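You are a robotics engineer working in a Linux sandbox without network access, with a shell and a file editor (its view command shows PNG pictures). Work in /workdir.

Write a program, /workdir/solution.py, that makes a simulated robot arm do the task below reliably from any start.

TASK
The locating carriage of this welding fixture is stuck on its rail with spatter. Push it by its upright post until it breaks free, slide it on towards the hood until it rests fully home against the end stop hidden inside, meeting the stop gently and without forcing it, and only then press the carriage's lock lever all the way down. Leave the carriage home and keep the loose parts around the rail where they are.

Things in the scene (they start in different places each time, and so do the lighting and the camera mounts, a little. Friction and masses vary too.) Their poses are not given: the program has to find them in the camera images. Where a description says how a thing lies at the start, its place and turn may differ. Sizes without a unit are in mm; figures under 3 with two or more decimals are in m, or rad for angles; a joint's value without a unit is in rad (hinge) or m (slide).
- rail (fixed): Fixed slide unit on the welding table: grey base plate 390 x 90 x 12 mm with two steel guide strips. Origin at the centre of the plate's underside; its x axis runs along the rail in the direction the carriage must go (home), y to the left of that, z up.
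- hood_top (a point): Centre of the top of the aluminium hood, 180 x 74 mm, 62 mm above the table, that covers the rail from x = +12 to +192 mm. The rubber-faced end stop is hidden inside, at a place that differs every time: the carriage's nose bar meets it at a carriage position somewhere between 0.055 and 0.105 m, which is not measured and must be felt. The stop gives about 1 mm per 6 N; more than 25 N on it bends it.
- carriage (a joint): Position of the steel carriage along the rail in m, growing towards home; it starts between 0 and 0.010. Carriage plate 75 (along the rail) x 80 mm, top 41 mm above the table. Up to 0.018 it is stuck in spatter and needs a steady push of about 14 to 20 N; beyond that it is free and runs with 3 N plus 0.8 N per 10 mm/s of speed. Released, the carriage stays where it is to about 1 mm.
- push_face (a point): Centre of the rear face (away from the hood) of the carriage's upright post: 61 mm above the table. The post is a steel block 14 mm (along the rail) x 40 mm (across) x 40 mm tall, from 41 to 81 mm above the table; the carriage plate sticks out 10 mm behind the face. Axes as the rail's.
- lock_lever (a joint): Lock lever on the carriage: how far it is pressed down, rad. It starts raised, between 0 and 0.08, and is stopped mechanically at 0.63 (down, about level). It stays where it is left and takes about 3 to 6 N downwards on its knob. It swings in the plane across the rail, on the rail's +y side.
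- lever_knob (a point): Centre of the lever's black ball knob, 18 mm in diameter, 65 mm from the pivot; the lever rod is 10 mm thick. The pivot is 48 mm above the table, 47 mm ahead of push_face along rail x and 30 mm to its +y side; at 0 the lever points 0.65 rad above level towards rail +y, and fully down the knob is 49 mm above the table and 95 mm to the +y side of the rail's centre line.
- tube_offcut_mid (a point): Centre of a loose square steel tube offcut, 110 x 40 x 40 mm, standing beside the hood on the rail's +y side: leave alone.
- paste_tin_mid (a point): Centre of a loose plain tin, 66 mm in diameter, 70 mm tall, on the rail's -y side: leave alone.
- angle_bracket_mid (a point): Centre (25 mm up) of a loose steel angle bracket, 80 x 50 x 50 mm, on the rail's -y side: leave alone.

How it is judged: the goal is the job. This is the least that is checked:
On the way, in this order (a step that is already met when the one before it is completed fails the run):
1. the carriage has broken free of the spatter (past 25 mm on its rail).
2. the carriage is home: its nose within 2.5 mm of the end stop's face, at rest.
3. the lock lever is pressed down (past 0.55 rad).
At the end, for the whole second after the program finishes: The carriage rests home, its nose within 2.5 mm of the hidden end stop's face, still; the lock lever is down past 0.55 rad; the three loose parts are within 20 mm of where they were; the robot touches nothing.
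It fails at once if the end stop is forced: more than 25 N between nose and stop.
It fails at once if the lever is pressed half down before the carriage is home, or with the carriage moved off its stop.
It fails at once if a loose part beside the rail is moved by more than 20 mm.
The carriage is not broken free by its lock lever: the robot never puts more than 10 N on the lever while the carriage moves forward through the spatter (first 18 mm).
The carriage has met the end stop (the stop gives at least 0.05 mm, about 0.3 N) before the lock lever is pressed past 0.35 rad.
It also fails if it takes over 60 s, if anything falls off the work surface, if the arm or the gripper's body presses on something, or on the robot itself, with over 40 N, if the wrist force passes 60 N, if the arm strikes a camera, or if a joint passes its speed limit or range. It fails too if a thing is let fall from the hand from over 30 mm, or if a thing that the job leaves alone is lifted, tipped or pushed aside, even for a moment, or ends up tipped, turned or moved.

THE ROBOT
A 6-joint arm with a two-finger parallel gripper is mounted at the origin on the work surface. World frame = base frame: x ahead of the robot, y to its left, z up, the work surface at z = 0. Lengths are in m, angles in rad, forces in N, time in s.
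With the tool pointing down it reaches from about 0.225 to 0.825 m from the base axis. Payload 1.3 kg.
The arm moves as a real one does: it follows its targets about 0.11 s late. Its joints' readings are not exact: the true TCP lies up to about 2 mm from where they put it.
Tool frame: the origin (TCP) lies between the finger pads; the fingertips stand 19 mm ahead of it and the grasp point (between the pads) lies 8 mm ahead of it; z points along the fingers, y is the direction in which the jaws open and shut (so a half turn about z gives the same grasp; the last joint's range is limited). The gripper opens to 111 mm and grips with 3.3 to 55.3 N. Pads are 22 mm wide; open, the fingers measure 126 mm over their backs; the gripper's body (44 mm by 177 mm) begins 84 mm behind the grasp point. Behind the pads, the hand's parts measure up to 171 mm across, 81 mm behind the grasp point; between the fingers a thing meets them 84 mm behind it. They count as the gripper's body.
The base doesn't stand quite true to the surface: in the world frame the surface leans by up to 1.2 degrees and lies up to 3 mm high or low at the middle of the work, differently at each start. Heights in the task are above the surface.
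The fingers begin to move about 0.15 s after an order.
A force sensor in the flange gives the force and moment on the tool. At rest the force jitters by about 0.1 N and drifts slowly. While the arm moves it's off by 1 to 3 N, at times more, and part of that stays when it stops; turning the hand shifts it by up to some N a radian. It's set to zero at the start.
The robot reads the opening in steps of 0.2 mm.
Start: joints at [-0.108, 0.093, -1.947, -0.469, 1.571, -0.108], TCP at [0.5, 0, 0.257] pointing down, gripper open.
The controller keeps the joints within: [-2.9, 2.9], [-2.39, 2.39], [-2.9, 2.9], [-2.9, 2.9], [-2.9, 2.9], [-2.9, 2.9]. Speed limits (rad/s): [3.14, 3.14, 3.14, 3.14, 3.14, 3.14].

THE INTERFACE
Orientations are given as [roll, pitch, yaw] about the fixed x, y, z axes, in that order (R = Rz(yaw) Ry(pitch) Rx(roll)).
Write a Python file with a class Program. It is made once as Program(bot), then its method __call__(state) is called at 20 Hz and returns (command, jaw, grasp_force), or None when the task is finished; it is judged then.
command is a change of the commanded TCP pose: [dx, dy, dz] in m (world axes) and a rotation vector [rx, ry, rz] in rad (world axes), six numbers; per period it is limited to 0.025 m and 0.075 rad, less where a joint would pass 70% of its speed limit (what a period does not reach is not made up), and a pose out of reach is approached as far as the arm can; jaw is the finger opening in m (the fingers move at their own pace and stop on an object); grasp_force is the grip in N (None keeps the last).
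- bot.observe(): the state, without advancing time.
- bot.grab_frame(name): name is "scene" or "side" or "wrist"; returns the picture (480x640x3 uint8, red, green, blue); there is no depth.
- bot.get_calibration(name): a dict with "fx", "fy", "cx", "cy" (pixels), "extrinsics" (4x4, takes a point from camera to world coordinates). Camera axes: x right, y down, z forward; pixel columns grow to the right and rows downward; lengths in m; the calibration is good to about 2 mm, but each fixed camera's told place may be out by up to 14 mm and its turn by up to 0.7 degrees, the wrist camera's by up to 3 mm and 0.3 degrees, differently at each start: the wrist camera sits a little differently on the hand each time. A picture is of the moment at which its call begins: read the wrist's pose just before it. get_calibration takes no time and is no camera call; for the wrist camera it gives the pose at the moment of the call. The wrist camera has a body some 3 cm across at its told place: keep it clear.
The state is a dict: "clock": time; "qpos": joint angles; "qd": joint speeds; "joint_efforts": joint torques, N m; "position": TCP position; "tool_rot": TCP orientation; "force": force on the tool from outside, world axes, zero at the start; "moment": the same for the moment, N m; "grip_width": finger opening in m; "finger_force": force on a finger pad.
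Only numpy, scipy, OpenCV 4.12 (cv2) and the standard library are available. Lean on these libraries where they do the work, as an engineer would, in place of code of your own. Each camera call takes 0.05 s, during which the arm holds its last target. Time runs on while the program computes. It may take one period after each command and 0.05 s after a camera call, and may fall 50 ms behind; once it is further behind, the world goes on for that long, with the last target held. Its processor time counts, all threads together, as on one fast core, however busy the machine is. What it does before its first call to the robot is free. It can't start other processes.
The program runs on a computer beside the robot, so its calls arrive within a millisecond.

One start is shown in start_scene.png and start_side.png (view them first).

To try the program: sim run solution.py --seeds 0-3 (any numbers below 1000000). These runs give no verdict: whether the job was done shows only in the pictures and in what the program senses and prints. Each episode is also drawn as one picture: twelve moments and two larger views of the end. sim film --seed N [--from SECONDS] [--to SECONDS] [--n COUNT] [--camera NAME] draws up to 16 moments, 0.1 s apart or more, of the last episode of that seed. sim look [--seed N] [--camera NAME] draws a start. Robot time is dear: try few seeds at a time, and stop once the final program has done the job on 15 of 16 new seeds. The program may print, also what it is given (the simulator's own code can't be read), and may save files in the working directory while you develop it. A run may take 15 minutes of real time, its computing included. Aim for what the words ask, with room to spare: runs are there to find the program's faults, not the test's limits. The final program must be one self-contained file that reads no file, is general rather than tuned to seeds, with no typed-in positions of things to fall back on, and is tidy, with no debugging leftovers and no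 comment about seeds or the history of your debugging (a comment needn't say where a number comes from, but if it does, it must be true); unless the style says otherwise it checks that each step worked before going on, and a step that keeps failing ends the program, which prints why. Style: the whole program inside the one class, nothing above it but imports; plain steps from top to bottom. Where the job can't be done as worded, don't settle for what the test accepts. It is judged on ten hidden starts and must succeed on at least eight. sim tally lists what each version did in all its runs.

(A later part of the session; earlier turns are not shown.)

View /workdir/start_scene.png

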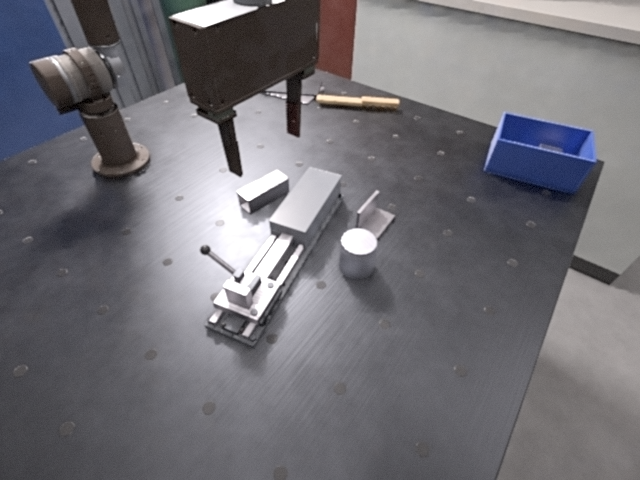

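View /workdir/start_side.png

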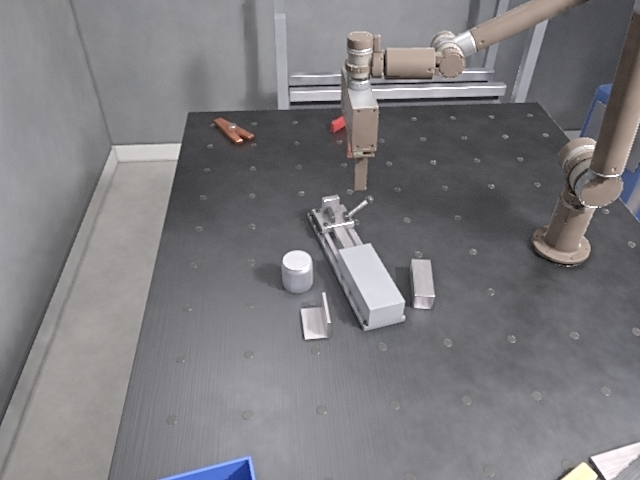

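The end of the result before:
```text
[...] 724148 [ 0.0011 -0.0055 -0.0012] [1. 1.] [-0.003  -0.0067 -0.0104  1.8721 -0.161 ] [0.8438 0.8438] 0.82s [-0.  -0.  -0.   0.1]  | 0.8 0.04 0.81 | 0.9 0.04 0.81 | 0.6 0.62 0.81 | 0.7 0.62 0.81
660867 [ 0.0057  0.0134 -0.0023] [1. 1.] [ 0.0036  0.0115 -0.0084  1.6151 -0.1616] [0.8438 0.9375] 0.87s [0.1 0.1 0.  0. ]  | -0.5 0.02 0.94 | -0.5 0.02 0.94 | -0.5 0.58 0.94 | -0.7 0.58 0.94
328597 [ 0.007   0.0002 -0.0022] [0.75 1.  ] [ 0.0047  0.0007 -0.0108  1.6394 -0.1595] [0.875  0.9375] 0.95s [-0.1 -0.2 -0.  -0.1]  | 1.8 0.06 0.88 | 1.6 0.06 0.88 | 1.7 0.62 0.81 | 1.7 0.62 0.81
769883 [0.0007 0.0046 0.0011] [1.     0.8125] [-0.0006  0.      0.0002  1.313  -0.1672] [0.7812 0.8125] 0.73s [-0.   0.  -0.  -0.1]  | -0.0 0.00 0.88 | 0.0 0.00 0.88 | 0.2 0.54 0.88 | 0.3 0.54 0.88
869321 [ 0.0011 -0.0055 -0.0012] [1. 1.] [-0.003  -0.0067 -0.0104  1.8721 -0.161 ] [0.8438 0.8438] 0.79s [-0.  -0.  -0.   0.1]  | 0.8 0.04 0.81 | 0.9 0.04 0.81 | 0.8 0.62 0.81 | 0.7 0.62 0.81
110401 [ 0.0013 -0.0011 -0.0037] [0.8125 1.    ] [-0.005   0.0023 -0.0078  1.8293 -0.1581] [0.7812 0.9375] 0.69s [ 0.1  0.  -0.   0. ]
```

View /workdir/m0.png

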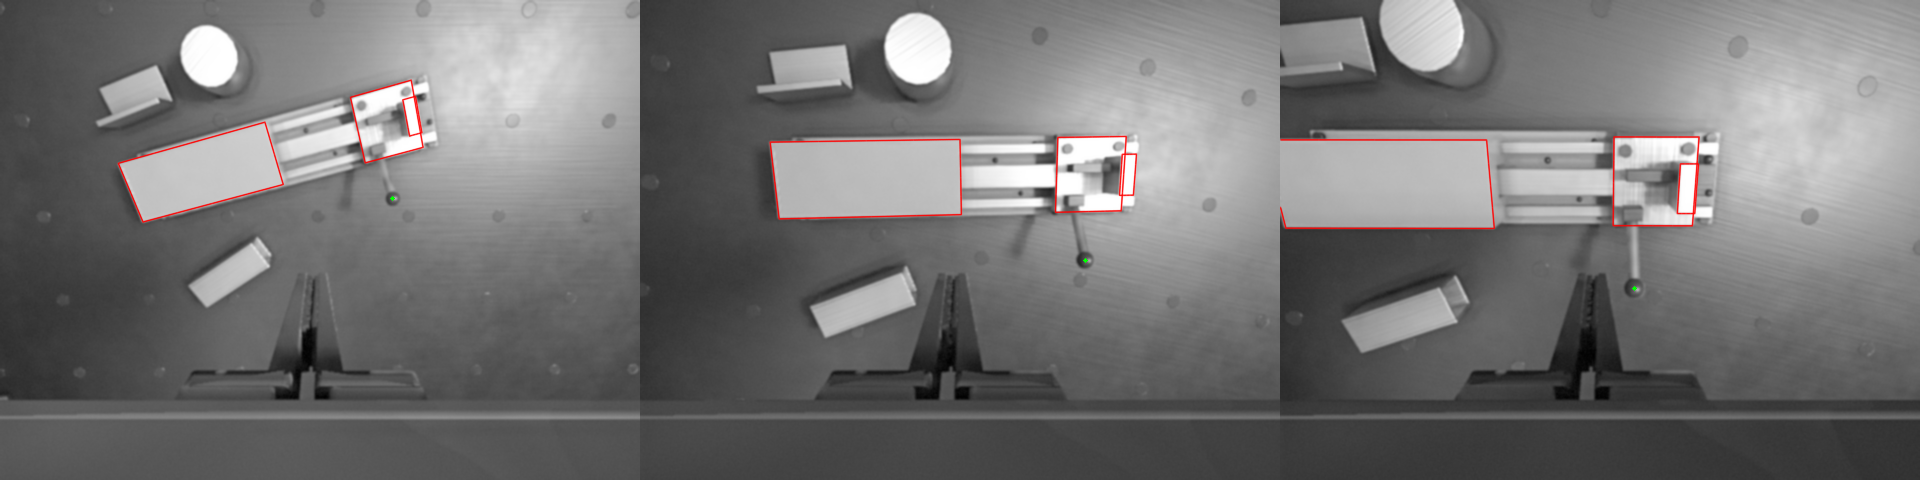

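```bash
cd /workdir; sim run solution.py --seeds 102,200-207 | grep -v drawn | sed 's/(forces.*limit)//' | grep -v printed
```

```text
seed 102: ran (40.82 s, 0.62 s of it while the program computed)
  peaks : {'wrist_N': 15.19, 'joint_speed': 0.18}
    Done: the carriage is home and the lever is down.
seed 200: ran (43.32 s, 0.57 s of it while the program computed)
  peaks : {'wrist_N': 13.6, 'joint_speed': 0.21}
    Done: the carriage is home and the lever is down.
seed 201: ran (42.2 s, 0.55 s of it while the program computed)
  peaks : {'wrist_N': 16.41, 'joint_speed': 0.18}
    Done: the carriage is home and the lever is down.
seed 202: ran (39.61 s, 0.61 s of it while the program computed)
  peaks : {'wrist_N': 15.61, 'joint_speed': 0.2}
    Done: the carriage is home and the lever is down.
seed 203: ran (40.36 s, 0.56 s of it while the program computed)
  peaks : {'wrist_N': 13.02, 'joint_speed': 0.18}
    Done: the carriage is home and the lever is down.
seed 204: ran (37.66 s, 0.51 s of it while the program computed)
  peaks : {'wrist_N': 16.32, 'joint_speed': 0.18}
    Done: the carriage is home and the lever is down.
seed 205: ran (40.54 s, 0.49 s of it while the program computed)
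  peaks : {'wrist_N': 18.06, 'joint_speed': 0.21}
    Done: the carriage is home and the lever is down.
seed 206: ran (43.57 s, 0.57 s of it while the program computed)
  peaks : {'wrist_N': 17.68, 'joint_speed': 0.21}
    Done: the carriage is home and the lever is down.
seed 207: ran (42.66 s, 0.51 s of it while the program computed)
  peaks : {'wrist_N': 16.44, 'joint_speed': 0.2}
    Done: the carriage is home and the lever is down.
9 run
```

```bash
cd /workdir; sim run solution.py --seeds 208-215 | grep -v drawn | sed 's/(forces.*limit)//' | grep -v printed; python3 -c "
import cv2,glob,numpy as np
for k in range(2):
    ims=[]
    for s in range(200+8*k,208+8*k):
        im=cv2.imread(glob.glob(f'pics/film_*_{s}.png')[0])[675:]; cv2.putText(im,str(s),(150,30),0,1,(0,255,255),2); ims.append(cv2.resize(im,None,fx=.83,fy=.83,interpolation=cv2.INTER_AREA))
    cv2.imwrite(f'm{k}.png',np.vstack([np.hstack(ims[i:i+2]) for i in range(0,8,2)]))
"; sim tally
```

View /workdir/m0.png

View /workdir/m1.png

```text
seed 208: ran (57.54 s, 0.49 s of it while the program computed)
  peaks : {'wrist_N': 16.88, 'joint_speed': 0.18}
    Stopped: the time is up
seed 209: ran (40.87 s, 0.57 s of it while the program computed)
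  peaks : {'wrist_N': 15.12, 'joint_speed': 0.22}
    Done: the carriage is home and the lever is down.
seed 210: ran (37.15 s, 0.55 s of it while the program computed)
  peaks : {'wrist_N': 13.52, 'joint_speed': 0.24}
    Done: the carriage is home and the lever is down.
seed 211: ran (40.02 s, 0.62 s of it while the program computed)
  peaks : {'wrist_N': 16.67, 'joint_speed': 0.21}
    Done: the carriage is home and the lever is down.
seed 212: ran (38.82 s, 0.72 s of it while the program computed)
  peaks : {'wrist_N': 17.47, 'joint_speed': 0.21}
    Done: the carriage is home and the lever is down.
seed 213: ran (43.06 s, 0.61 s of it while the program computed)
  peaks : {'wrist_N': 15.52, 'joint_speed': 0.2}
    Done: the carriage is home and the lever is down.
seed 214: ran (41.17 s, 0.52 s of it while the program computed)
  peaks : {'wrist_N': 17.52, 'joint_speed': 0.18}
    Done: the carriage is home and the lever is down.
seed 215: ran (40.25 s, 0.85 s of it while the program computed)
  peaks : {'wrist_N': 15.85, 'joint_speed': 0.21}
    Done: the carriage is home and the lever is down.
8 run
version 1, cap.py: 3 runs, on seeds 1-3; peak wrist force 3 N, highest fall 0 mm, largest shift of a thing to be left alone 0 mm
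version 2, dev.py: 1 runs, on seeds 1; peak wrist force 18 N, highest fall 0 mm, largest shift of a thing to be left alone 0 mm
version 3, dev.py: 4 runs, on seeds 2-5; peak wrist force 17 N, highest fall 0 mm, largest shift of a thing to be left alone 0 mm
version 4, dev.py: 4 runs, on seeds 3,6-8; peak wrist force 16 N, highest fall 0 mm, largest shift of a thing to be left alone 0 mm
version 5, dev.py: 1 runs, on seeds 3; peak wrist force 16 N, highest fall 0 mm, largest shift of a thing to be left alone 0 mm
version 6, solution.py: 8 runs, on seeds 100-107; peak wrist force 18 N, highest fall 0 mm, largest shift of a thing to be left alone 0 mm
version 7, dev.py: 1 runs, on seeds 102; peak wrist force 2 N, highest fall 0 mm, largest shift of a thing to be left alone 0 mm
version 8, solution.py as it stands: 17 runs, on seeds 102,200-215; peak wrist force 18 N, highest fall 0 mm, largest shift of a thing to be left alone 0 mm
```

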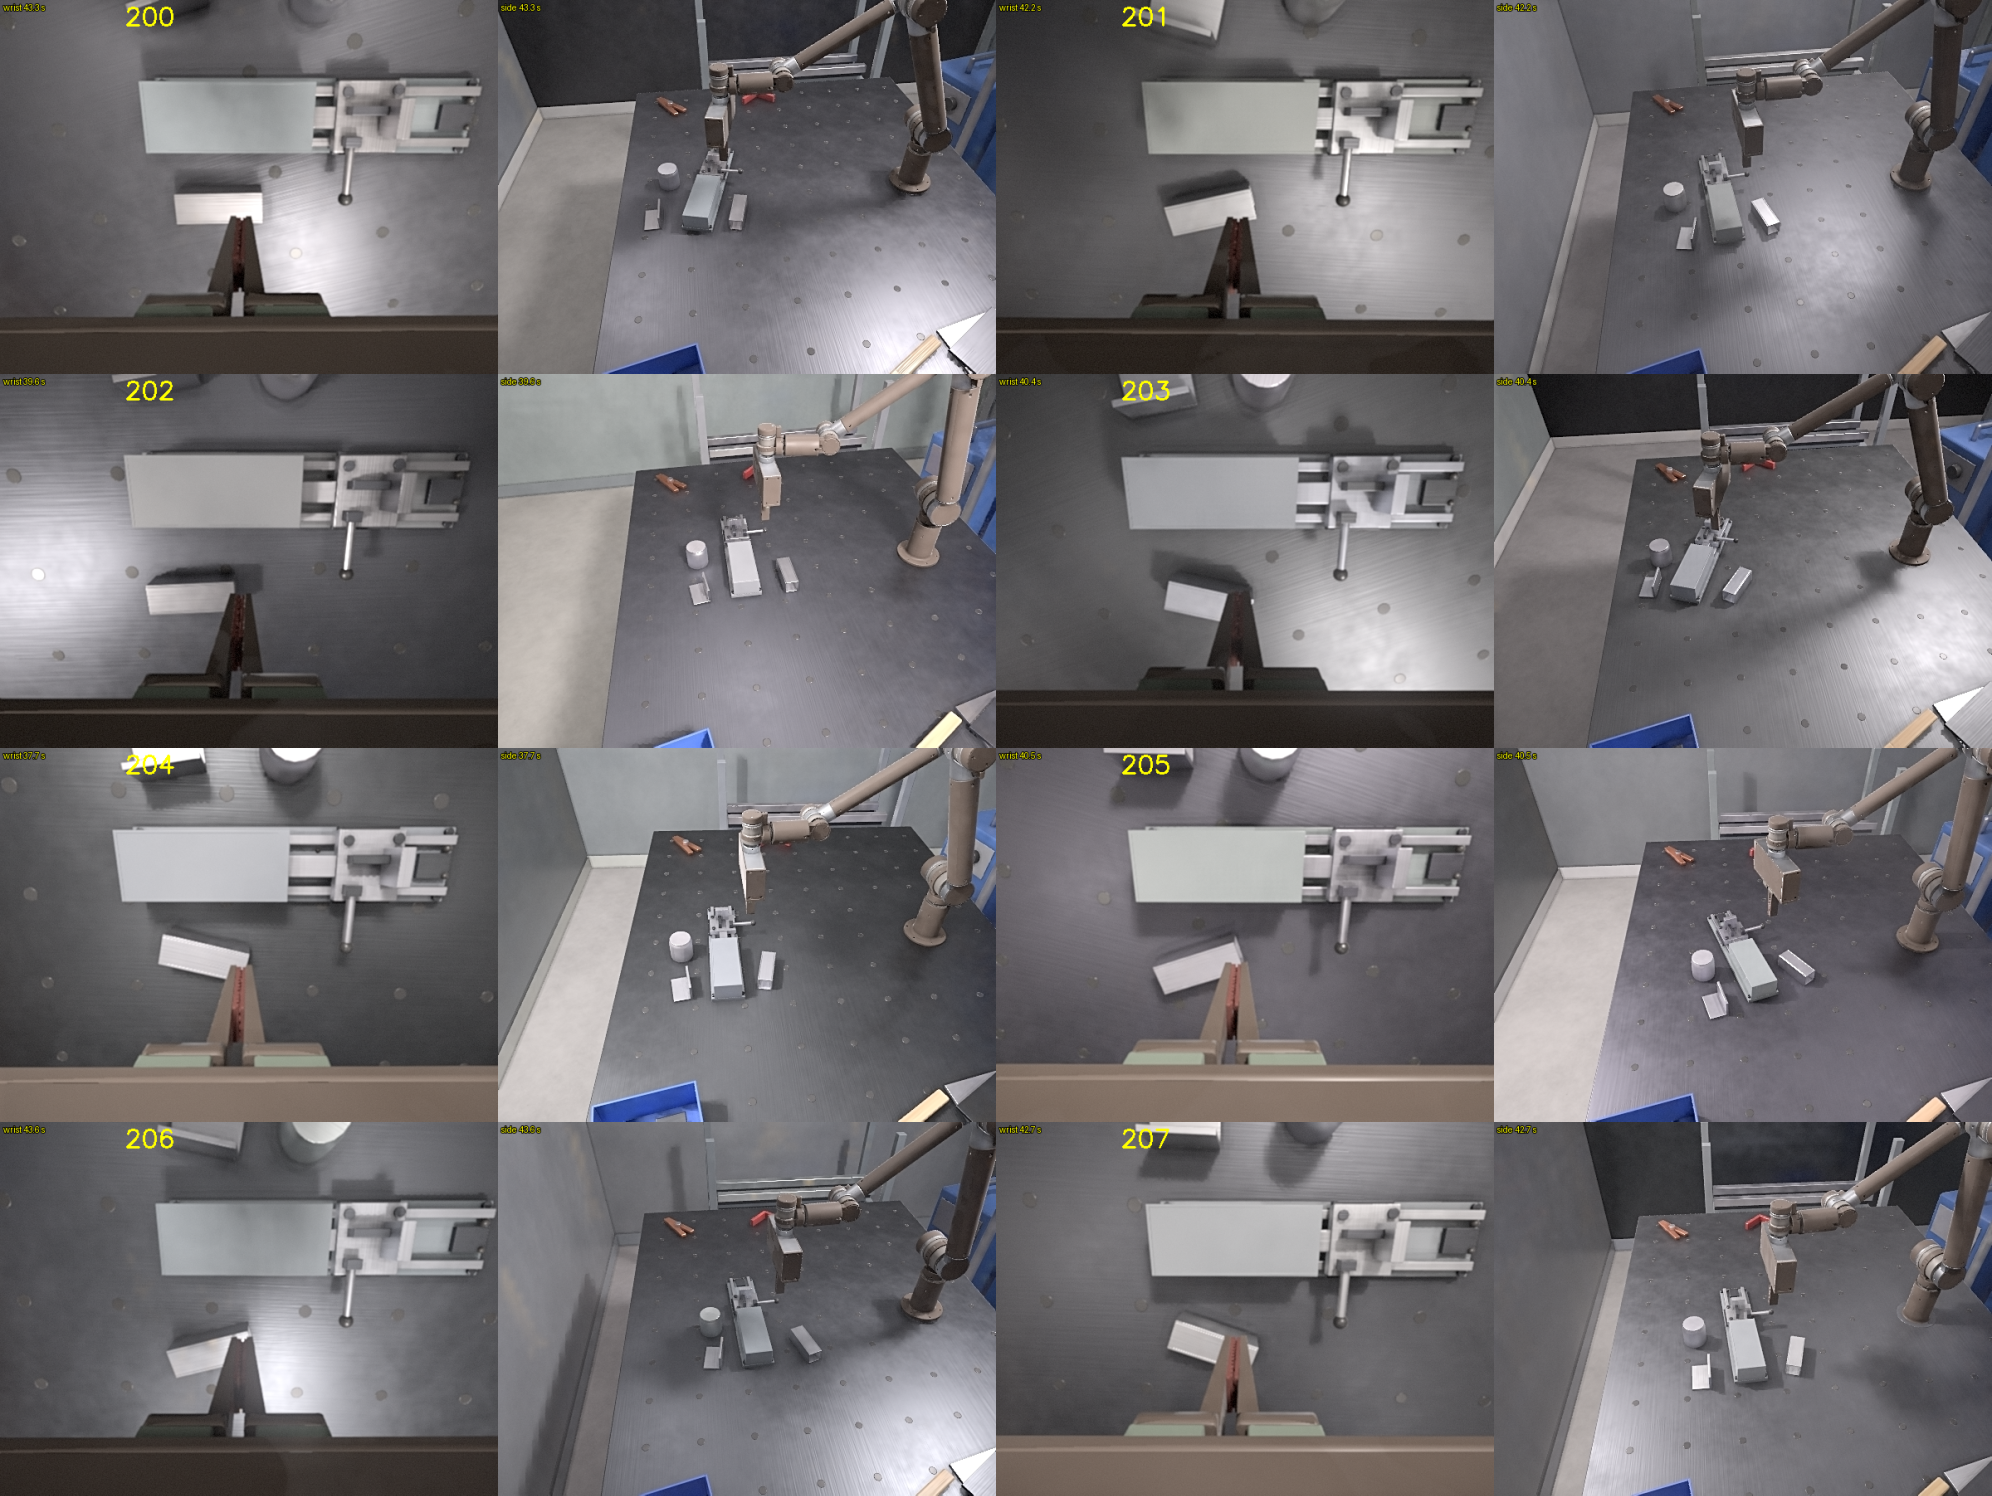

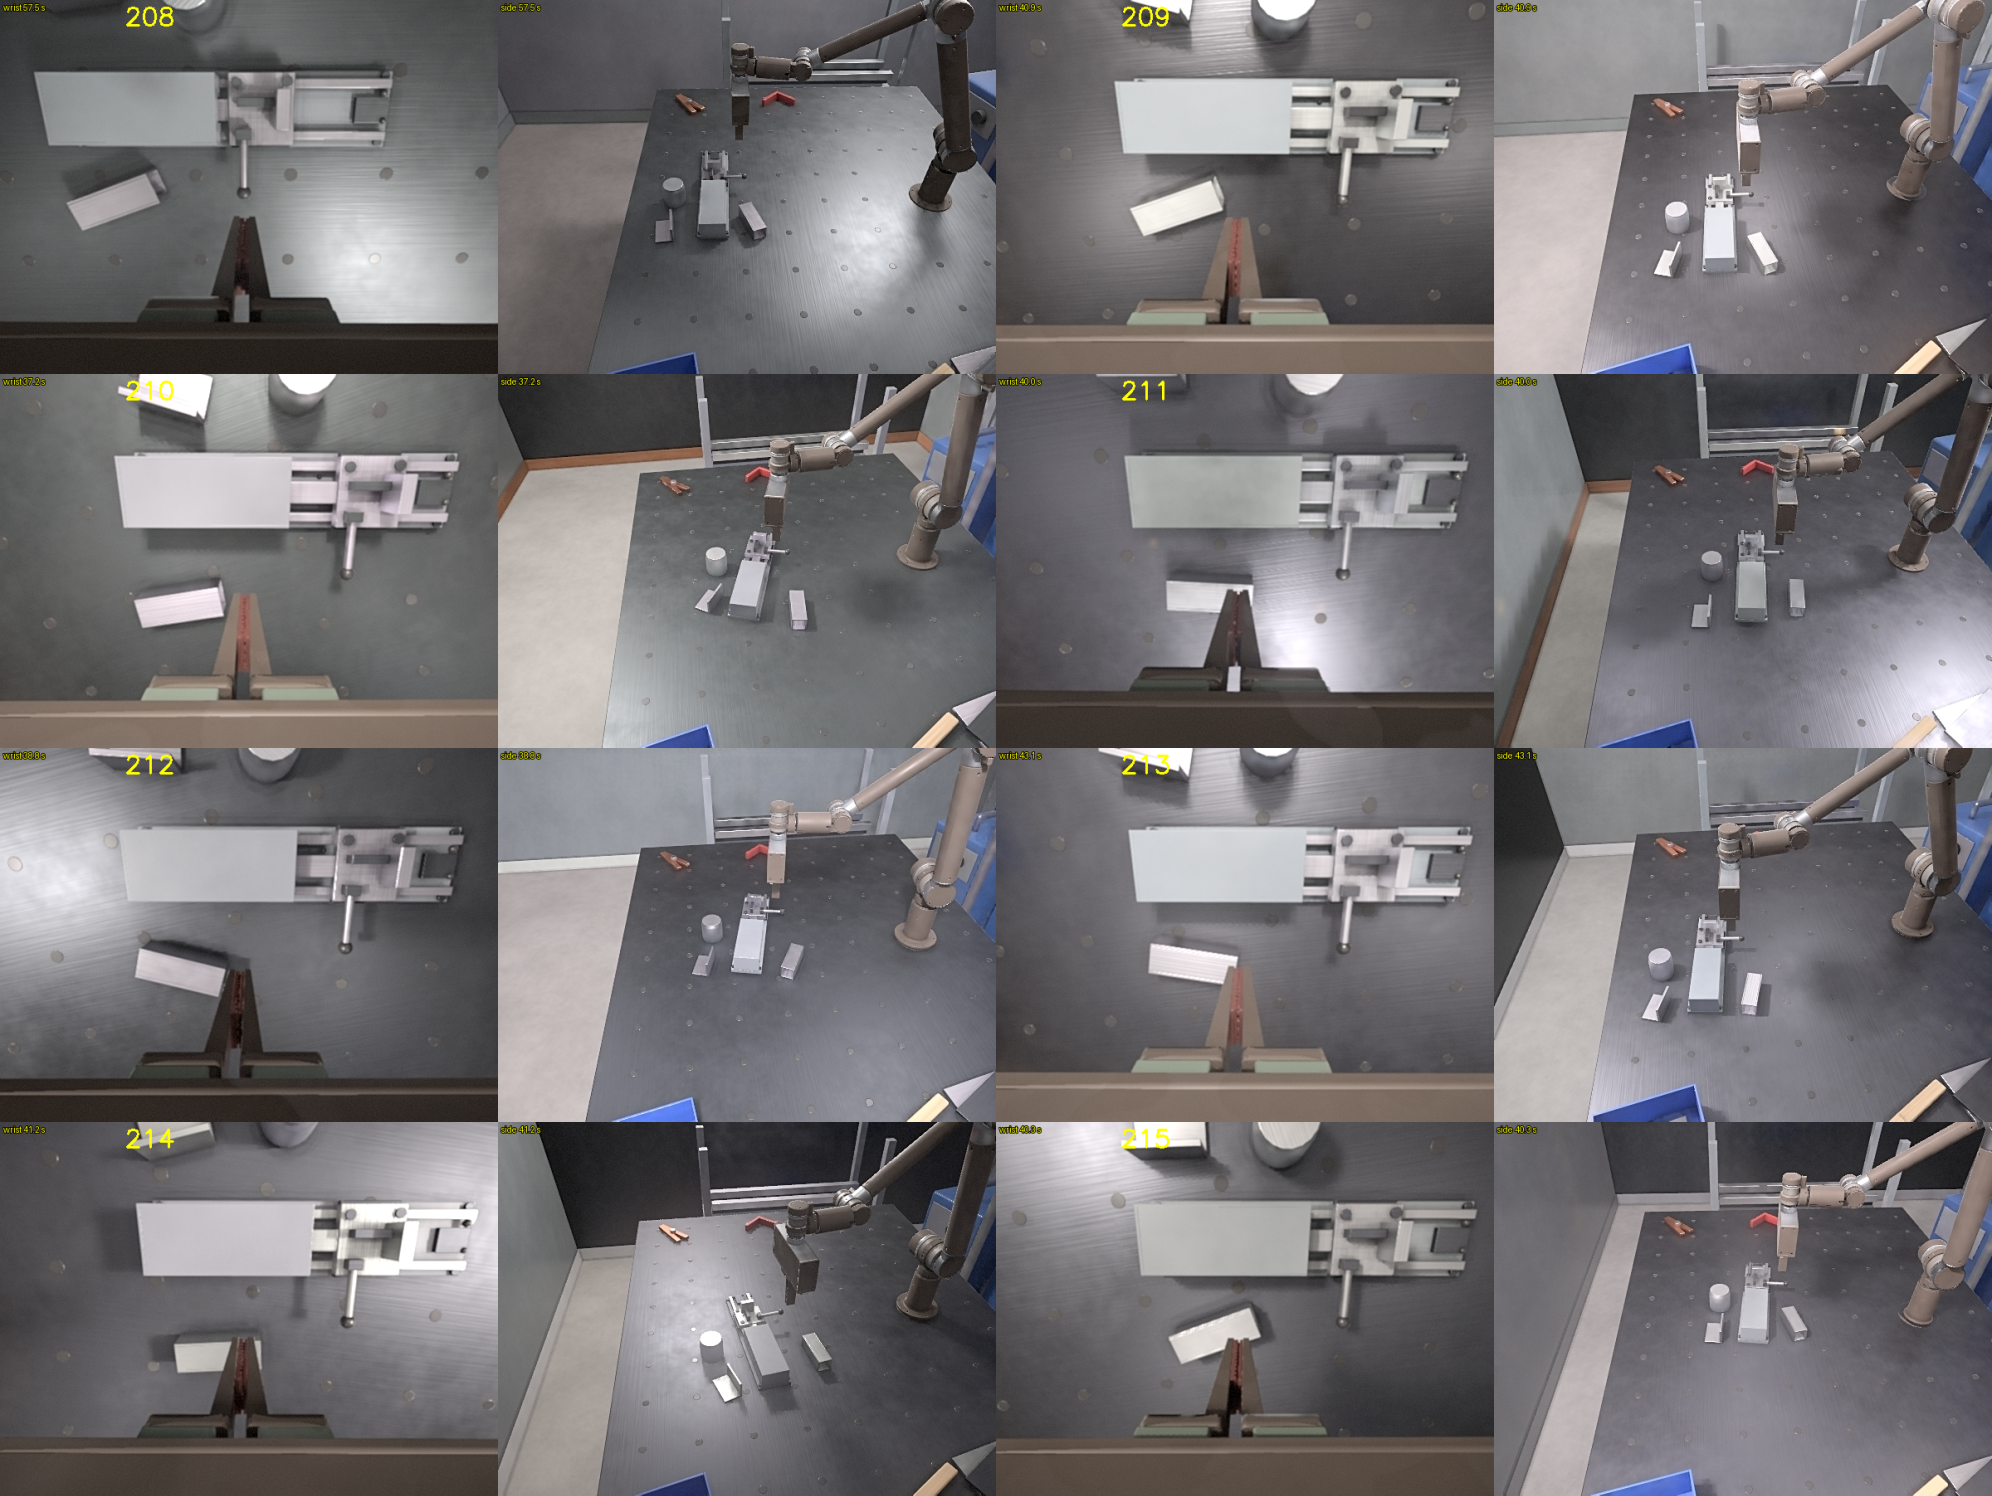

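```bash
cd /workdir; sim film --seed 208 --from 39 --to 54 --n 16 --camera wrist; sim film --seed 208 --from 39 --to 54 --n 16 --camera side; ls -t pics | head -2
```

```text
picture: /workdir/pics/part_0_208.png
picture: /workdir/pics/part_1_208.png
part_1_208.png
part_0_208.png
```

View /workdir/pics/part_0_208.png

View /workdir/pics/part_1_208.png

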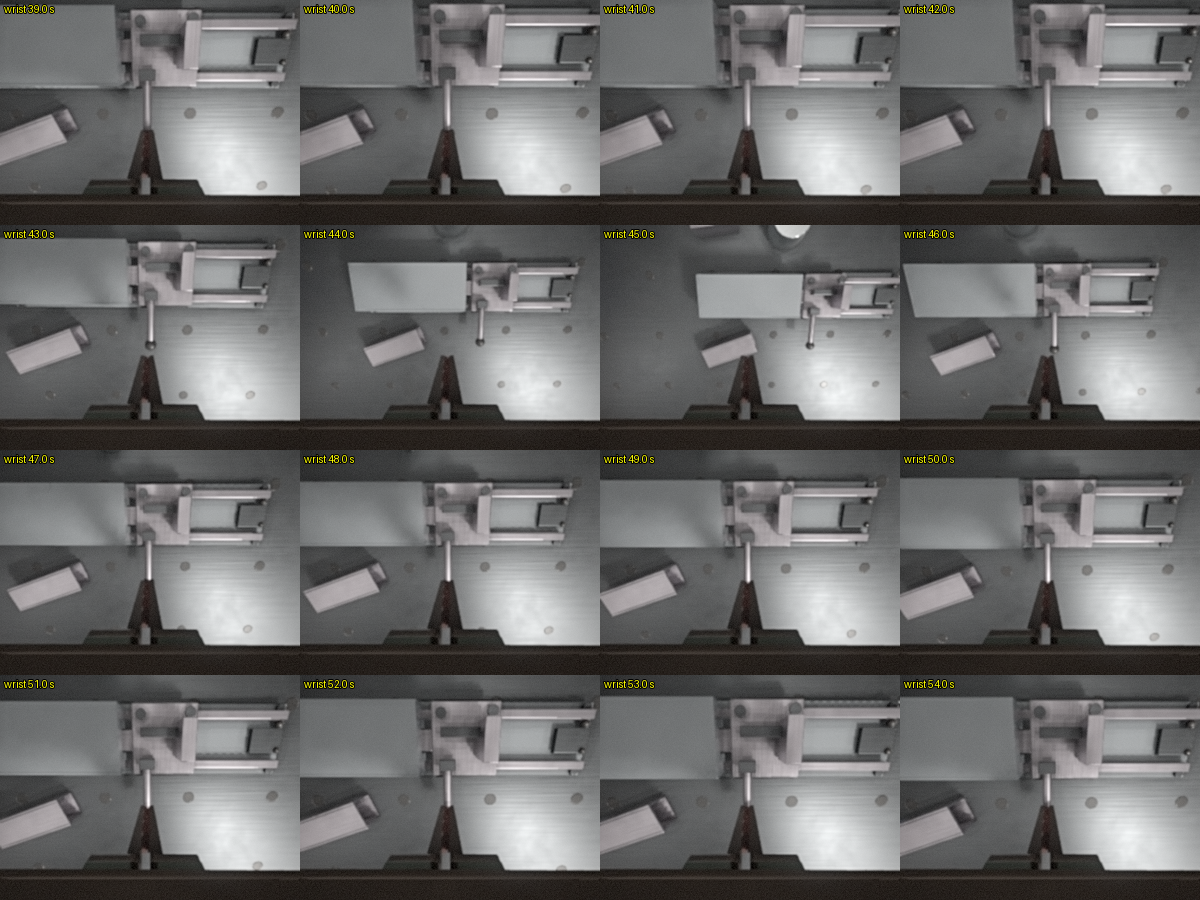

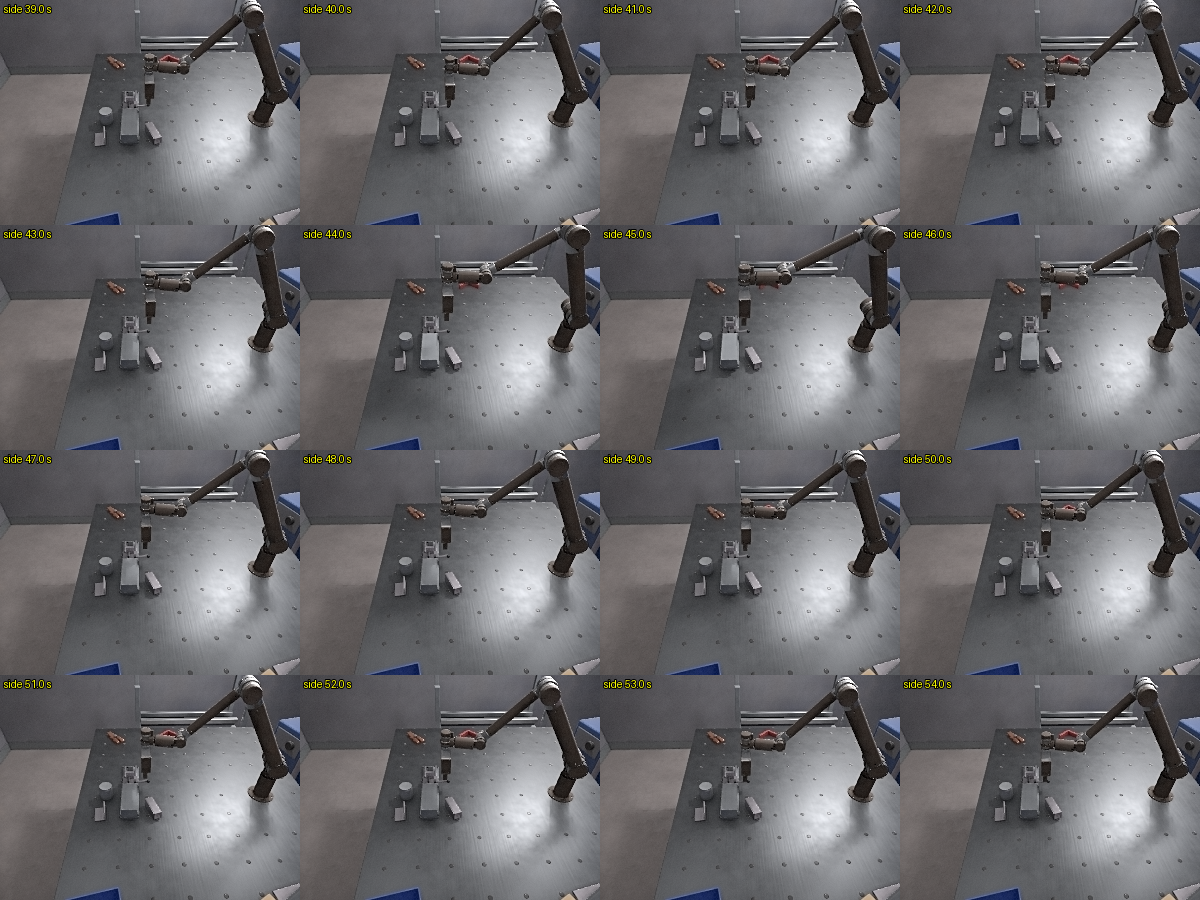

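```bash
cd /workdir; rm -rf cap.py dev.py dev1.py ed.py off.py plot.py stats.py cal.py reg.py wrap.txt m0.png m1.png data __pycache__; grep -nE "seed|open\(|pickle|print\(" solution.py; sim tally | tail -1; ls
```

```text
59:            print(f"Stopped: {failure}")
76:        print("Done: the carriage is home and the lever is down.")
version 8, solution.py as it stands: 17 runs, on seeds 102,200-215; peak wrist force 18 N, highest fall 0 mm, largest shift of a thing to be left alone 0 mm
pics
solution.py
start_scene.png
start_side.png
```

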